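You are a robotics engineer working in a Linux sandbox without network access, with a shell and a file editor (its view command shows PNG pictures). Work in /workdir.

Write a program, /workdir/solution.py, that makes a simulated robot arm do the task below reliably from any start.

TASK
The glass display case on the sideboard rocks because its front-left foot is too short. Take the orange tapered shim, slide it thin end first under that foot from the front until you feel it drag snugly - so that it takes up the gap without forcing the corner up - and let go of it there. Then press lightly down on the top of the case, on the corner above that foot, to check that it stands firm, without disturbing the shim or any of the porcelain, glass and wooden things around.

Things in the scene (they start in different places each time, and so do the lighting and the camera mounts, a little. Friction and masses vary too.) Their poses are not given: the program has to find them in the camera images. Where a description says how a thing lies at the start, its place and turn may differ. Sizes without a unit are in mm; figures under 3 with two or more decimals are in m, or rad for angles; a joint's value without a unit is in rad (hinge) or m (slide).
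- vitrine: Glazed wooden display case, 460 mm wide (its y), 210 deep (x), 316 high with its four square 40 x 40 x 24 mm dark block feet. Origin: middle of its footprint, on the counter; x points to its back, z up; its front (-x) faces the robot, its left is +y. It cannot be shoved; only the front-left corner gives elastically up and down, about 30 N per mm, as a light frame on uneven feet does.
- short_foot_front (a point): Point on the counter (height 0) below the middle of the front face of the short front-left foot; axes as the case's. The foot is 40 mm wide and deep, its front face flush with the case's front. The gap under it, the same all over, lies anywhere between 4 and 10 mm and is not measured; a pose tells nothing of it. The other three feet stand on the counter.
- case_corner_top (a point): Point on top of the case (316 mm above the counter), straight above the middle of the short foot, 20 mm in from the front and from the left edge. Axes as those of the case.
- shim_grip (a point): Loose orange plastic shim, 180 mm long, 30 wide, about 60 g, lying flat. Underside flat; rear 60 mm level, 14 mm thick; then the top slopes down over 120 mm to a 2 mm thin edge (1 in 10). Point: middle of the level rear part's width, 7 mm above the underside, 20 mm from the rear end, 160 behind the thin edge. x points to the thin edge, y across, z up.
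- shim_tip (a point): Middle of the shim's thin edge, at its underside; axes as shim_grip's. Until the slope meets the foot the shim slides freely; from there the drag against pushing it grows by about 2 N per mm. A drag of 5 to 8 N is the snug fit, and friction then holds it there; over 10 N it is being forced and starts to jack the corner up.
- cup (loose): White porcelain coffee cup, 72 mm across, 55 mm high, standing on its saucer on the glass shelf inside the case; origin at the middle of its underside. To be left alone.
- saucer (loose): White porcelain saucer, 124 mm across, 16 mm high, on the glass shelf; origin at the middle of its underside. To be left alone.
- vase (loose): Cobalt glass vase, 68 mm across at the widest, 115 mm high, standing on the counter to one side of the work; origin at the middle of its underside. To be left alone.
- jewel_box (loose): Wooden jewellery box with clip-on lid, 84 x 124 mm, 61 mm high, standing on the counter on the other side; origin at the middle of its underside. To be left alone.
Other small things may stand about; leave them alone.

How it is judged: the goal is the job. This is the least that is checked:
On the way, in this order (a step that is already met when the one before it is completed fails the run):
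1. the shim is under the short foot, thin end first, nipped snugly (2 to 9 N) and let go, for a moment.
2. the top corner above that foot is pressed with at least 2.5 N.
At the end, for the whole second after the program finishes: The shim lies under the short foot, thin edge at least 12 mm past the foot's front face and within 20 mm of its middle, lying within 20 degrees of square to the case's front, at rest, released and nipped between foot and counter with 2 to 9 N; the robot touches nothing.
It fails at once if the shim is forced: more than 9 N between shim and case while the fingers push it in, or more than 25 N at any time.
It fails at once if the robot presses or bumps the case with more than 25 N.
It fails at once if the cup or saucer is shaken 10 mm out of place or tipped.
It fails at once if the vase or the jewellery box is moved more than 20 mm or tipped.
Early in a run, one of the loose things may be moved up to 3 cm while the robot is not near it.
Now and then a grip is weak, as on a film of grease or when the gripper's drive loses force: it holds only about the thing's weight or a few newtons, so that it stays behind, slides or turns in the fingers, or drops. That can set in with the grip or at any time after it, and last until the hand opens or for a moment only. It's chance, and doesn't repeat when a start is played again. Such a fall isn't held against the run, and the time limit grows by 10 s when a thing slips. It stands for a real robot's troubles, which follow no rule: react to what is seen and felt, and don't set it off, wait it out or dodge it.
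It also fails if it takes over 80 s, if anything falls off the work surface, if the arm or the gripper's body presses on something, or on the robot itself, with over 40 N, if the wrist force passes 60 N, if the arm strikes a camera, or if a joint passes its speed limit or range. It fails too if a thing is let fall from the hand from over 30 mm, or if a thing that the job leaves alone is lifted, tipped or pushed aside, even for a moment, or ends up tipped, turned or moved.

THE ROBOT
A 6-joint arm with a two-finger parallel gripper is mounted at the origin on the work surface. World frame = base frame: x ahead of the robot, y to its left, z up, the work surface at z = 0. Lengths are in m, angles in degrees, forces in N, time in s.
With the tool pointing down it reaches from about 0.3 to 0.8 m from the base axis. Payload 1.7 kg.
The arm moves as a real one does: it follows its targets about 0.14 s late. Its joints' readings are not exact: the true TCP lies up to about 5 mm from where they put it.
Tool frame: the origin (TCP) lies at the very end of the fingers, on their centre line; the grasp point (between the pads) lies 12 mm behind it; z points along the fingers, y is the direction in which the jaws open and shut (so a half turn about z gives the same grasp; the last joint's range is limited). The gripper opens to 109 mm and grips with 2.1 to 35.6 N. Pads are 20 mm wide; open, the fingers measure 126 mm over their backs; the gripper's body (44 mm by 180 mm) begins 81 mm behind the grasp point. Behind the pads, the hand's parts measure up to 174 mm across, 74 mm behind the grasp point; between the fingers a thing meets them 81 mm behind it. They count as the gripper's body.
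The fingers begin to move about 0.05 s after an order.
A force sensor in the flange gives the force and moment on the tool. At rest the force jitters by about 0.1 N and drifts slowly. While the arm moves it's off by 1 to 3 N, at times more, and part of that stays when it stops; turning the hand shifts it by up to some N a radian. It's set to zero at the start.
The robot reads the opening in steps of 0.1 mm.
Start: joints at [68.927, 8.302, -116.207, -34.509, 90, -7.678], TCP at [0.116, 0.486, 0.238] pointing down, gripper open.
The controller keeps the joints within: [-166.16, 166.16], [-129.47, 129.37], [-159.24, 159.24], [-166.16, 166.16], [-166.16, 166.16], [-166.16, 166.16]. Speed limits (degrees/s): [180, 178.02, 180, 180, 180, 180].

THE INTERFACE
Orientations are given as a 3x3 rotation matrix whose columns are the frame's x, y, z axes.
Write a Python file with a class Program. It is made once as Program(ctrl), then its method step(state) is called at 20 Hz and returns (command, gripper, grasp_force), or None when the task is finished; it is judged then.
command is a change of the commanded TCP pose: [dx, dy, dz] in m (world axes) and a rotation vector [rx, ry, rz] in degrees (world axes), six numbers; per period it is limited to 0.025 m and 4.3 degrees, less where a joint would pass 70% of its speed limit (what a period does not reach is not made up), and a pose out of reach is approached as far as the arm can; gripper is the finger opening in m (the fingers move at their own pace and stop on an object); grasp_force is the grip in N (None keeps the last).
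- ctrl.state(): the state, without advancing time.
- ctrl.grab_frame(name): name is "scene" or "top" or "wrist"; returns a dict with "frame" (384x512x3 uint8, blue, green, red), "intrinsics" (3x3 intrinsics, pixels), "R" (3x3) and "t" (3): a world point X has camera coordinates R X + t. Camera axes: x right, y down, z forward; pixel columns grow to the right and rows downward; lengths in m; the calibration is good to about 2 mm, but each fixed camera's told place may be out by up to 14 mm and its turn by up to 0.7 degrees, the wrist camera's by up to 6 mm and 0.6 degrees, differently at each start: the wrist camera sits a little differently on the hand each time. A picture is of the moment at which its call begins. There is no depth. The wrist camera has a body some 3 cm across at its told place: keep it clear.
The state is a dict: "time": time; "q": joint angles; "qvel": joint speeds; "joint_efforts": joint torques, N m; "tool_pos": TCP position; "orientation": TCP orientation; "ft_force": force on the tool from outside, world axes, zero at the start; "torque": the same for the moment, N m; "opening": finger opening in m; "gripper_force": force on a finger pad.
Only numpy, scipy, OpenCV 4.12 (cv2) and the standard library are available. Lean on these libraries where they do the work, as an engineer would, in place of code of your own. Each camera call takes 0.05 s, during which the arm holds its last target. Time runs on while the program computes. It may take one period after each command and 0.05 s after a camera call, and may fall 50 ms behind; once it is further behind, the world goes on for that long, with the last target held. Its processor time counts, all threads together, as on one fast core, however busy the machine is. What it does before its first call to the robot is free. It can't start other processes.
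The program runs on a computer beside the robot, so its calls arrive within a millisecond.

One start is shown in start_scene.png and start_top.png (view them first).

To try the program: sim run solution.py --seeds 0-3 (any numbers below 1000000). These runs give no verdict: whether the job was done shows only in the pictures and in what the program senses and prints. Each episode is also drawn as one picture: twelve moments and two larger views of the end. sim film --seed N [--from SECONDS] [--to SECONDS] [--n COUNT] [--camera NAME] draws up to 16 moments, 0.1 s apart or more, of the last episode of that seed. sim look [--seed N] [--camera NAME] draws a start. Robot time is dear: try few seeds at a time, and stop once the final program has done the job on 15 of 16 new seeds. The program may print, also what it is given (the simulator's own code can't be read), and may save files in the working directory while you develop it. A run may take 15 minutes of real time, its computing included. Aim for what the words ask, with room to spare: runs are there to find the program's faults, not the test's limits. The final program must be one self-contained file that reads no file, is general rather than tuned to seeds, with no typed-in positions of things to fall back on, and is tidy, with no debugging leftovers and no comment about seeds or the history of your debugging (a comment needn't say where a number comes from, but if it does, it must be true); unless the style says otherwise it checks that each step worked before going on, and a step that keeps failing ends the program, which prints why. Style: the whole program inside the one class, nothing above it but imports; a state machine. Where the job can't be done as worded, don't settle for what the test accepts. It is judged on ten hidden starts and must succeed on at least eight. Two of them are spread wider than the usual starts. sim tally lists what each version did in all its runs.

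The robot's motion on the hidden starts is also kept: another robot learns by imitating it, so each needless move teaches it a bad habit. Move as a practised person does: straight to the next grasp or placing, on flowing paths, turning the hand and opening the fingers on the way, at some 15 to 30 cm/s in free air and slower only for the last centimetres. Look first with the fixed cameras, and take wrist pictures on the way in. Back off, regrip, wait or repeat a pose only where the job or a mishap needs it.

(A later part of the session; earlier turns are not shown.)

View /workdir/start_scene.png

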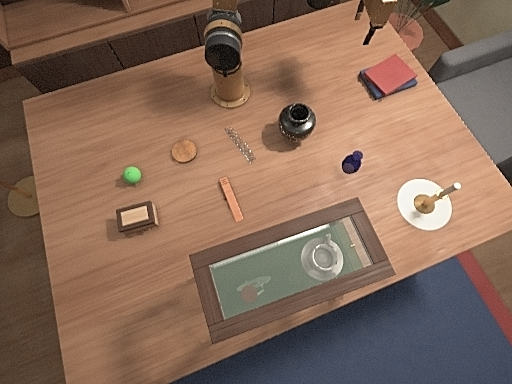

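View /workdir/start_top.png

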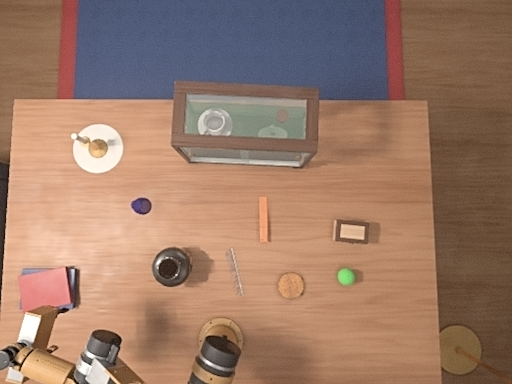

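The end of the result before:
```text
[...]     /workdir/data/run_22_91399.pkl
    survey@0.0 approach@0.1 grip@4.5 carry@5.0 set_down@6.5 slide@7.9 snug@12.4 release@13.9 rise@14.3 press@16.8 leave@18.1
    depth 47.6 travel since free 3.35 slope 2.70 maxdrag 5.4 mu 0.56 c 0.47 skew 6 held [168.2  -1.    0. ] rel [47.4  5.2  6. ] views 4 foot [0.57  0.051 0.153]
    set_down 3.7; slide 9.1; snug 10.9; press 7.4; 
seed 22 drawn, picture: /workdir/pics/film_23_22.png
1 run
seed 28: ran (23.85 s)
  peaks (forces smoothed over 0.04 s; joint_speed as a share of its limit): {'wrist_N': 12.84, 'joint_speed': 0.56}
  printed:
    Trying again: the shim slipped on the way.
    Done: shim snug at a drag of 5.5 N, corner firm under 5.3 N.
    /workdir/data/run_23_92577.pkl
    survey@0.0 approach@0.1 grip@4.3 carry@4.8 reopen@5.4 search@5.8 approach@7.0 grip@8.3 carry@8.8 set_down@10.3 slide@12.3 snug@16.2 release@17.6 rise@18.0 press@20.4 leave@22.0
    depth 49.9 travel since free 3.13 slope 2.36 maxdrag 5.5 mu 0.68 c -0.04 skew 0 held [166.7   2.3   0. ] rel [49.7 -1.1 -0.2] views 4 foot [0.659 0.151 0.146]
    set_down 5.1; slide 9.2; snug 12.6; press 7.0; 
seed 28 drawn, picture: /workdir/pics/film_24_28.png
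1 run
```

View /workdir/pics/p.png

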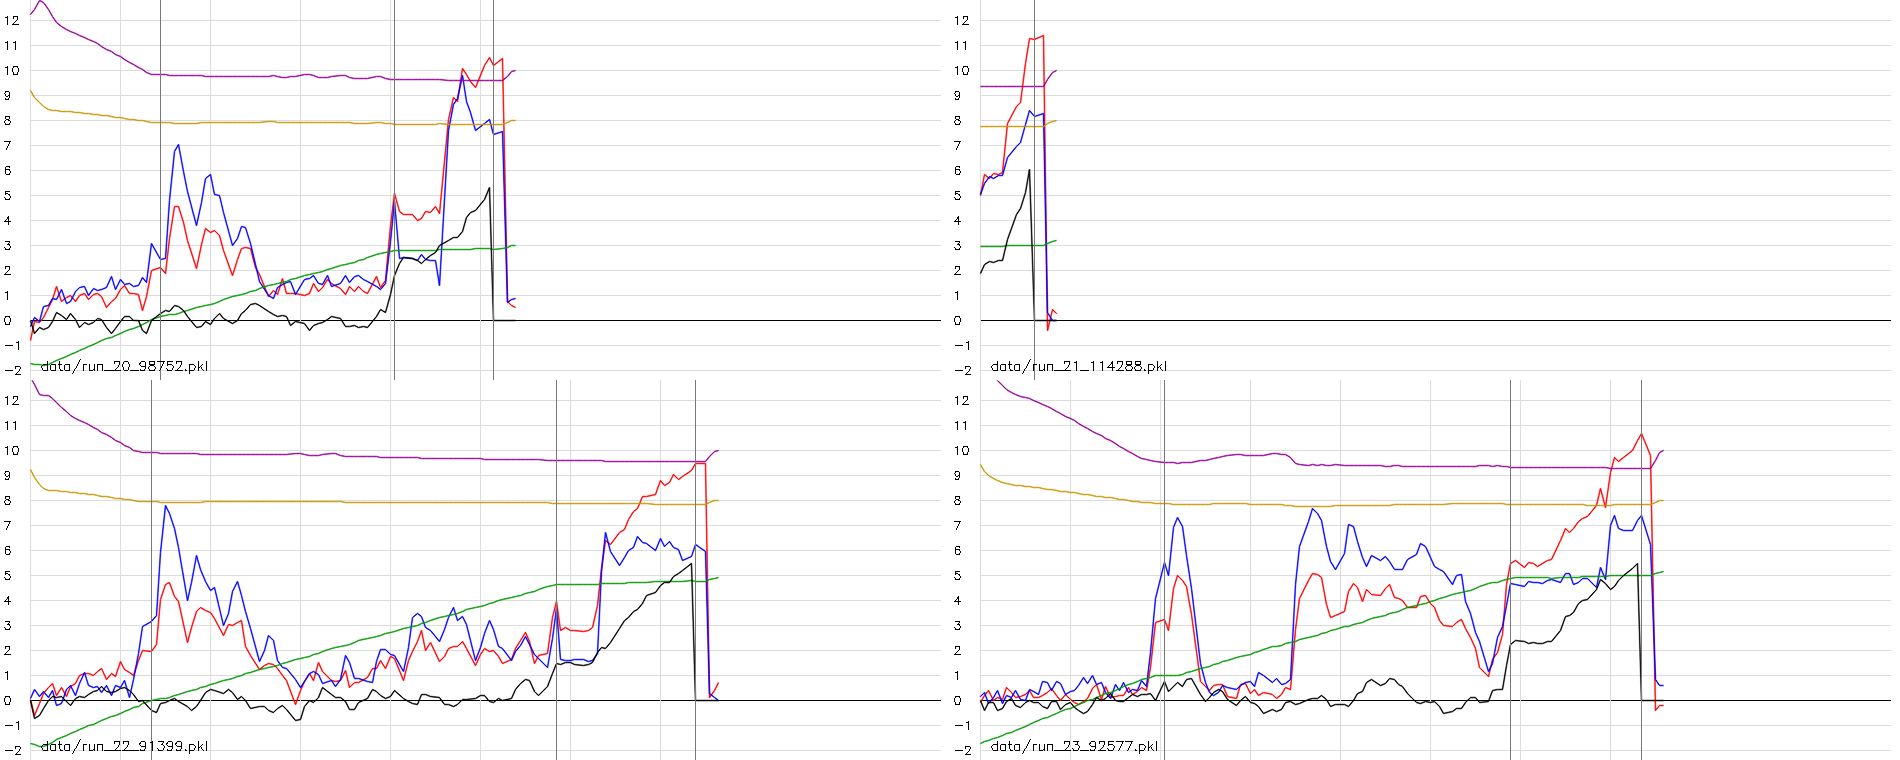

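```bash
cd /workdir; cat > lg.py <<'E'
import pickle,sys,numpy as np
log,fr=pickle.load(open(sys.argv[1],'rb'))
np.set_printoptions(precision=1,suppress=True,linewidth=220)
for l in log:
    if float(sys.argv[2])<l['time']<float(sys.argv[3]): print('%.2f'%l['time'],l['state'],l['hand']*[1e3,1e3,1e3,57.3,57.3],(l['target']-l['hand'])*[1e3,1e3,1e3,57.3,57.3],l['ft_force']-l['zero'],'%.1f %.1f d%.1f'%(l['opening']*1e3,l['gripper_force'],l['depth']*1e3),None if l['extra']['held'] is None else l['extra']['held']*1e3)
E
python3 lg.py data/run_21_114288.pkl 4.0 6.0;python3 lg.py data/run_21_114288.pkl 7.9 9.4; python3 lg.py data/run_23_92577.pkl 4.5 5.9; python3 show.py data/run_23_92577.pkl q; cp pics/z.png pics/z2.png; python3 show.py data/run_21_114288.pkl q
```

View /workdir/pics/z.png

```text
4.05 approach [455.1 -69.   10.1   1.    8.6] [ 2.1  2.1 -7.1  0.2 -0.1] [ 0.6 -1.2 -0.7] 56.0 0.0 dnan None
4.10 grip [455.9 -68.6   8.2   1.    8.6] [ 1.3  1.7 -5.2  0.2 -0.1] [ 0.4 -0.8  0.4] 56.0 0.0 dnan None
4.15 grip [456.6 -68.2   6.9   1.    8.7] [ 0.6  1.3 -3.9  0.2 -0.2] [0.  0.  0.5] 56.0 0.0 dnan None
4.20 grip [457.  -67.8   6.    1.1   8.7] [ 0.1  0.9 -3.   0.1 -0.2] [-0.3  0.4  0.2] 56.0 0.0 dnan None
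4.25 grip [457.3 -67.5   5.5   1.1   8.7] [-0.1  0.6 -2.5  0.1 -0.2] [-0.   0.   0.5] 56.0 0.0 dnan None
4.30 grip [457.4 -67.3   5.3   1.1   8.7] [-0.3  0.3 -2.3  0.1 -0.2] [-0.2  0.1  0.3] 56.0 0.0 dnan None
4.35 grip [457.5 -67.1   5.1   1.1   8.7] [-0.4  0.2 -2.1  0.  -0.2] [-0.2 -0.1  0.6] 52.6 0.0 dnan None
4.40 grip [457.6 -67.    5.    1.1   8.7] [-0.4  0.  -2.   0.  -0.2] [-0.2 -0.1  0.3] 46.2 0.0 dnan None
4.45 grip [457.6 -66.9   4.8   1.2   8.7] [-0.4 -0.1 -1.8  0.  -0.2] [-0.2  0.1  0.6] 39.0 0.0 dnan None
4.50 grip [457.5 -67.2   4.6   1.2   8.7] [-0.3  0.3 -1.6  0.  -0.2] [-1.1 -3.5  1. ] 31.4 2.0 d30.0 [166.9   1.3   0. ]
4.60 carry [457.4 -67.5   4.6   1.2   8.7] [-4.1  0.4 -1.   0.  -0.2] [-5.6 -1.3  6.3] 29.8 20.0 d30.0 [166.9   1.3   0. ]
4.65 carry [457.4 -67.5   4.6   1.2   8.7] [-8.5  0.3 -0.4  0.  -0.2] [-6.2 -1.3  6.7] 29.8 20.0 d30.0 [166.9   1.3   0. ]
4.70 carry [457.4 -67.5   4.7   1.2   8.7] [-14.5   0.1   0.4   0.   -0.2] [-3.4 -1.7 -0.8] 29.8 20.0 d30.0 [166.9   1.3   0. ]
4.75 carry [457.3 -67.1   5.6   1.2   9. ] [-22.3  -0.5   0.7   0.   -0.4] [10.6 -1.7 -7.6] 29.8 20.0 d29.9 [166.9   1.3   0. ]
4.80 carry [456.2 -66.4   7.2   1.3   9.4] [-28.1  -1.4   0.   -0.1  -0.7] [ 21.1  -1.2 -10.7] 29.8 20.0 d30.0 [167.9   2.6   0. ]
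4.90 carry [448.6 -66.4   9.8   1.4   9.8] [-27.7  -1.6  -1.5  -0.1  -1. ] [ 25.7  -0.4 -11.1] 29.5 19.9 d22.4 [167.9   2.6   0. ]
4.95 carry [444.4 -66.5  10.3   1.4   9.8] [-27.9  -1.6  -1.4  -0.1  -0.9] [ 25.3  -1.1 -11.5] 29.2 19.9 d18.2 [167.9   2.6   0. ]
5.00 carry [439.8 -66.7  11.4   1.5  10. ] [-26.2  -1.6  -2.1  -0.1  -0.9] [ 27.9  -1.1 -12.9] 28.6 19.9 d13.6 [167.9   2.6   0. ]
5.05 carry [432.9 -67.2  11.7   1.5   9.8] [-21.5  -1.2  -2.   -0.1  -0.7] [ 2.7 -2.  -0.6] 18.8 0.0 d6.7 [167.9   2.6   0. ]
5.10 carry [424.5 -66.8  10.6   1.4   9.4] [-14.2  -1.6  -0.7  -0.   -0.1] [-1.3  0.4 -0.8] 6.8 0.0 d-1.6 [167.9   2.6   0. ]
5.15 reopen [419.1 -66.8  10.3   1.4   9.3] [-8.7 -1.6 -0.4 -0.   0. ] [-0.5 -0.3 -0.4] 2.4 0.0 d-7.0 [167.9   2.6   0. ]
5.20 reopen [415.9 -66.9  10.4   1.4   9.4] [-5.5 -1.5 -0.5 -0.  -0.1] [-0.2 -0.2 -0.1] 0.9 0.0 d-10.2 [167.9   2.6   0. ]
5.25 reopen [413.9 -67.1  10.3   1.4   9.4] [-3.6 -1.4 -0.5 -0.  -0.1] [0.5 0.2 0.4] 4.2 0.0 d-12.1 [167.9   2.6   0. ]
5.30 reopen [412.7 -67.1  10.3   1.5   9.4] [-2.4 -1.3 -0.4 -0.1 -0.1] [ 0.3 -0.1 -0.1] 10.5 0.0 d-13.3 [167.9   2.6   0. ]
5.35 reopen [412.2 -67.3  10.4   1.5   9.5] [-1.8 -1.1 -0.6 -0.1 -0.2] [ 0.6 -0.1  0.1] 17.9 0.0 d-13.9 [167.9   2.6   0. ]
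5.40 reopen [412.  -67.5  10.7   1.5   9.5] [-1.6 -0.9 -0.9 -0.1 -0.2] [ 0.9 -0.2 -0.2] 25.5 0.0 d-14.2 [167.9   2.6   0. ]
5.45 reopen [411.7 -67.6  10.9   1.5   9.5] [-1.4 -0.8 -1.  -0.1 -0.2] [ 0.5 -0.   0.1] 33.2 0.0 d-14.4 [167.9   2.6   0. ]
5.55 search [411.3 -67.8  10.9   1.4   9.5] [-1.  -0.6  2.9 -0.  -0.2] [ 0.3  0.1 -0.6] 49.0 0.0 d-14.8 [167.9   2.6   0. ]
5.60 search [411.2 -67.9  10.9   1.4   9.5] [-0.8 -0.5  7.3 -0.  -0.2] [ 0.5 -0.  -0.5] 53.5 0.0 d-15.0 [167.9   2.6   0. ]
5.65 search [410.8 -67.9  11.    1.4   9.4] [-0.5 -0.6 13.3 -0.  -0.2] [ 0.  -0.2 -1.2] 55.1 0.0 d-15.3 [167.9   2.6   0. ]
5.70 search [410.5 -67.8  12.4   1.4   9.4] [-0.1 -0.6 19.7 -0.  -0.3] [ 0.8 -0.  -0.6] 55.8 0.0 d-15.6 [167.9   2.6   0. ]
5.75 search [409.7 -67.6  14.8   1.4   9.2] [ 0.6 -0.8 27.   0.  -0.1] [ 0.4 -0.8 -1.6] 55.9 0.0 d-16.4 [167.9   2.6   0. ]
5.80 search [409.4 -67.5  19.4   1.4   9.1] [ 0.9 -0.9 33.8  0.  -0. ] [-1.1 -0.1 -0.5] 56.0 0.0 d-16.7 [167.9   2.6   0. ]
5.85 search [409.4 -67.5  25.8   1.4   9. ] [ 0.9 -0.9 40.4  0.  -0. ] [-1.1  0.9  0.1] 56.0 0.0 d-16.7 [167.9   2.6   0. ]
5.90 search [409.5 -67.5  34.    1.4   9. ] [ 0.9 -0.9 46.3  0.  -0. ] [-1.4  1.7 -0. ] 56.0 0.0 d-16.7 [167.9   2.6   0. ]
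5.95 search [409.5 -67.5  43.8   1.4   8.9] [ 0.8 -0.9 50.5  0.   0. ] [-0.4 -0.2  0.1] 56.0 0.0 d-16.6 [167.9   2.6   0. ]
7.95 grip [456.6 -64.1   4.8   0.5   8.3] [ 1.4 -0.2 -1.8  0.1  0.2] [-0.1  0.1  0.6] 56.0 0.0 d30.5 [167.9   2.6   0. ]
8.00 grip [457.2 -64.2   4.4   0.5   8.4] [ 0.8 -0.2 -1.4  0.1  0.1] [ 0.  -0.   0.1] 56.0 0.0 d31.1 [167.9   2.6   0. ]
8.05 grip [457.7 -64.2   4.2   0.5   8.5] [ 0.4 -0.2 -1.2  0.   0. ] [-0.1  0.2  0. ] 56.0 0.0 d31.5 [167.9   2.6   0. ]
8.10 grip [458.  -64.1   4.3   0.6   8.6] [ 0.1 -0.2 -1.3  0.  -0.1] [0.1 0.1 0.4] 56.0 0.0 d31.8 [167.9   2.6   0. ]
8.15 grip [458.2 -64.1   4.5   0.6   8.6] [-0.2 -0.2 -1.5  0.  -0.1] [-0.1  0.5  0.4] 56.0 0.0 d32.1 [167.9   2.6   0. ]
8.20 grip [458.4 -64.1   4.6   0.6   8.7] [-0.3 -0.2 -1.6  0.  -0.2] [-0.3  0.3  0.3] 52.6 0.0 d32.3 [167.9   2.6   0. ]
8.25 grip [458.5 -64.1   4.6   0.6   8.7] [-0.4 -0.3 -1.6 -0.  -0.2] [-0.2  0.3  0.2] 46.2 0.0 d32.3 [167.9   2.6   0. ]
8.30 grip [458.5 -64.    4.5   0.6   8.7] [-0.4 -0.3 -1.5 -0.  -0.2] [-0.1  0.2  0.3] 39.0 0.0 d32.3 [167.9   2.6   0. ]
8.35 grip [458.2 -64.6   4.3   0.6   8.6] [-0.2  0.3 -1.3 -0.  -0.1] [-2.9 -4.2  1.6] 31.4 2.0 d29.5 [165.4   1.3   0. ]
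8.45 snug [458.2 -64.7   4.3   0.6   8.6] [ 0.   0.4 -1.3  0.  -0.1] [-4.9 -2.1  5. ] 29.8 20.0 d29.4 [165.4   1.3   0. ]
8.50 snug [458.2 -64.7   4.3   0.6   8.6] [ 0.2  0.4 -1.3  0.  -0.1] [-5.8 -1.8  5.5] 29.8 20.0 d29.4 [165.4   1.3   0. ]
8.55 snug [458.2 -64.7   4.3   0.6   8.6] [ 0.3  0.4 -1.2  0.  -0.1] [-5.6 -1.9  5.7] 29.8 20.0 d29.4 [165.4   1.3   0. ]
8.60 snug [458.2 -64.7   4.3   0.6   8.6] [ 0.5  0.4 -1.2  0.  -0.1] [-5.8 -1.8  5.7] 29.8 20.0 d29.4 [165.4   1.3   0. ]
8.65 snug [458.2 -64.7   4.3   0.6   8.6] [ 0.6  0.4 -1.2  0.  -0.1] [-5.8 -1.8  5.8] 29.8 20.0 d29.4 [165.4   1.3   0. ]
8.70 snug [458.2 -64.7   4.3   0.6   8.6] [ 0.8  0.4 -1.2  0.  -0.1] [-5.9 -1.8  5.8] 29.8 20.0 d29.4 [165.4   1.3   0. ]
8.75 snug [458.2 -64.7   4.3   0.6   8.6] [ 0.9  0.4 -1.1  0.  -0.1] [-7.9 -1.5  6.5] 29.8 20.0 d29.6 [165.5   2.6   0. ]
8.85 snug [458.2 -64.7   4.3   0.5   8.6] [ 1.   0.4 -1.1  0.1 -0.1] [-8.5 -1.   6.9] 29.8 20.0 d29.6 [165.5   2.6   0. ]
8.90 snug [458.2 -64.7   4.3   0.5   8.6] [ 1.1  0.4 -1.   0.1 -0.1] [-8.7 -1.2  7.1] 29.8 20.0 d29.6 [165.5   2.6   0. ]
8.95 snug [458.2 -64.7   4.3   0.5   8.6] [ 1.2  0.4 -1.   0.1 -0. ] [-10.3  -0.6   7.8] 29.8 20.0 d29.6 [165.5   2.6   0. ]
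9.00 snug [458.2 -64.7   4.3   0.5   8.6] [ 1.1  0.4 -1.   0.1 -0. ] [-11.2  -0.2   8.4] 29.8 20.0 d29.6 [165.5   2.6   0. ]
9.05 release [458.2 -64.7   4.3   0.5   8.6] [ 1.2  0.4 -1.   0.  -0. ] [-11.2  -0.2   8.2] 29.8 20.0 d29.7 [165.6   2.7   0. ]
9.15 release [458.2 -64.7   4.3   0.5   8.6] [ 1.2  0.4 -1.   0.1 -0. ] [-11.4  -0.5   8.3] 29.8 20.0 d29.7 [165.6   2.7   0. ]
9.20 release [459.  -64.6   4.5   0.6   8.7] [ 0.3  0.3 -1.2  0.  -0.1] [0.4 0.4 0.3] 33.2 0.0 d30.6 [165.6   2.7   0. ]
9.25 release [459.9 -64.6   4.8   0.6   8.8] [-0.5  0.3 -1.5  0.  -0.2] [-0.4  0.2 -0. ] 39.5 0.0 d31.4 [165.6   2.7   0. ]
9.30 release [460.2 -64.5   4.9   0.6   8.9] [-0.8  0.2 -1.6 -0.  -0.3] [-0.3  0.2 -0. ] 43.8 0.0 d31.8 [165.6   2.7   0. ]
4.55 grip [388.4 -83.    7.9  -6.5   8.8] [-2.6  0.7 -4.9  0.2 -0.3] [-0.3  0.5  0.3] 56.0 0.0 dnan None
4.60 grip [388.5 -83.    7.8  -6.5   8.8] [-2.7  0.8 -4.8  0.2 -0.3] [-0.2  0.8  0.1] 52.6 0.0 dnan None
4.65 grip [388.6 -83.    7.7  -6.5   8.8] [-2.8  0.8 -4.7  0.2 -0.3] [-0.2  0.6  0.4] 46.2 0.0 dnan None
4.70 grip [388.5 -83.    7.5  -6.5   8.8] [-2.7  0.7 -4.5  0.2 -0.3] [-0.2  0.8  0.3] 39.0 0.0 dnan None
4.75 grip [388.5 -83.    7.3  -6.5   8.7] [-2.7  0.8 -4.3  0.2 -0.2] [-0.7 -0.8  0.8] 31.4 0.4 d-142.1 [164.8   1.6   0. ]
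4.85 carry [388.5 -83.    7.3  -6.4   8.8] [-0.9  1.6 -1.   0.1 -0.2] [-2.5  1.3  5.2] 29.8 19.9 d-142.0 [164.8   1.6   0. ]
4.90 carry [388.5 -83.    7.3  -6.4   8.8] [ 0.7  3.7  0.8  0.3 -0. ] [-3.   1.5  6.7] 29.8 19.9 d-142.0 [164.8   1.6   0. ]
4.95 carry [388.5 -83.    7.3  -6.4   8.8] [2.8 7.6 2.  0.5 0.3] [-1.1  0.7 -0.9] 29.8 19.9 d-142.0 [164.8   1.6   0. ]
5.00 carry [389.  -82.6   7.9  -6.4   8.8] [ 5.  12.9  2.   0.9  0.6] [-0.1  0.  -0.6] 29.9 4.7 d-141.4 [164.8   1.6   0. ]
5.05 carry [390.1 -81.1   9.1  -6.3   8.8] [ 7.  18.8  0.9  1.4  1. ] [-0.5 -0.5 -0. ] 30.0 2.6 d-140.2 [164.6   2.3   0. ]
5.15 carry [394.3 -74.6  12.4  -5.9   9.4] [ 9.1 27.  -2.4  2.   0.9] [-0.7 -0.7  0.1] 29.8 2.4 d-134.7 [164.6   2.3   0. ]
5.20 carry [395.7 -70.8  12.6  -5.6   9.5] [12.7 34.5 -2.6  2.5  0.9] [-0.8 -1.1  0.8] 29.8 2.4 d-132.6 [164.6   2.3   0. ]
5.25 carry [398.3 -65.   12.9  -5.3   9.7] [15.6 41.3 -2.9  3.1  0.8] [-0.3 -2.1  2.4] 30.1 2.6 d-128.9 [164.6   2.3   0. ]
5.30 carry [402.9 -56.2  13.6  -4.7  10.1] [16.7 45.1 -3.6  3.4  0.5] [-0.8 -3.4  5.1] 30.8 2.8 d-122.8 [164.6   2.3   0. ]
5.35 carry [408.4 -45.6  14.3  -3.9  10.6] [16.7 47.1 -4.3  3.5  0.1] [-1.6 -2.5  5.2] 46.4 2.5 d-115.3 [164.6   2.3   0. ]
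5.40 reopen [413.4 -33.2  13.6  -3.   10.7] [11.8 34.8 -3.6  2.6 -0. ] [-2.1 -1.2  4. ] 78.0 2.0 d-108.1 [164.6   2.3   0. ]
5.45 reopen [418.3 -21.1  13.   -2.   10.7] [ 6.8 22.7 -3.   1.7 -0.1] [-0.1 -2.5  5.6] 95.4 3.2 d-101.0 [164.6   2.3   0. ]
5.50 reopen [423.3  -9.7  13.5  -1.1  10.9] [ 1.8 11.2 -3.5  0.7 -0.2] [ 2.3 -0.6  0.2] 79.8 0.5 d-94.0 [164.6   2.3   0. ]
5.55 reopen [426.3  -2.3  14.1  -0.5  11. ] [-1.2  3.8 -4.1  0.1 -0.4] [ 1.8 -0.2  0.1] 64.0 0.4 d-89.6 [164.6   2.3   0. ]
5.60 reopen [427.6   0.9  14.4  -0.3  11.1] [-2.4  0.6 -4.4 -0.1 -0.4] [0.1 0.5 0.1] 54.1 0.2 d-87.9 [164.6   2.3   0. ]
5.65 reopen [427.6   1.6  14.1  -0.3  11. ] [-2.5 -0.1 -4.1 -0.1 -0.3] [-0.3 -0.4  2.2] 55.4 1.3 d-87.7 [164.6   2.3   0. ]
5.70 reopen [427.7   1.7  14.   -0.3  11. ] [-2.6 -0.2 -4.  -0.  -0.3] [-0.8  1.1  4.4] 55.8 2.2 d-87.7 [164.6   2.3   0. ]
5.80 search [427.7   1.7  13.9  -0.4  10.9] [-2.6 -0.2  0.1  0.  -0.3] [-1.4  1.8  6.3] 56.0 3.1 d-87.7 [164.6   2.3   0. ]
5.85 search [427.7   1.7  13.9  -0.4  10.9] [-2.6 -0.2  4.4  0.  -0.4] [-1.1  1.9  6.6] 56.0 3.2 d-87.7 [164.6   2.3   0. ]
cpu max [0.034, 0.038, 0.038, 0.041, 0.069]
cpu max [0.036, 0.036, 0.038, 0.038, 0.079]
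```

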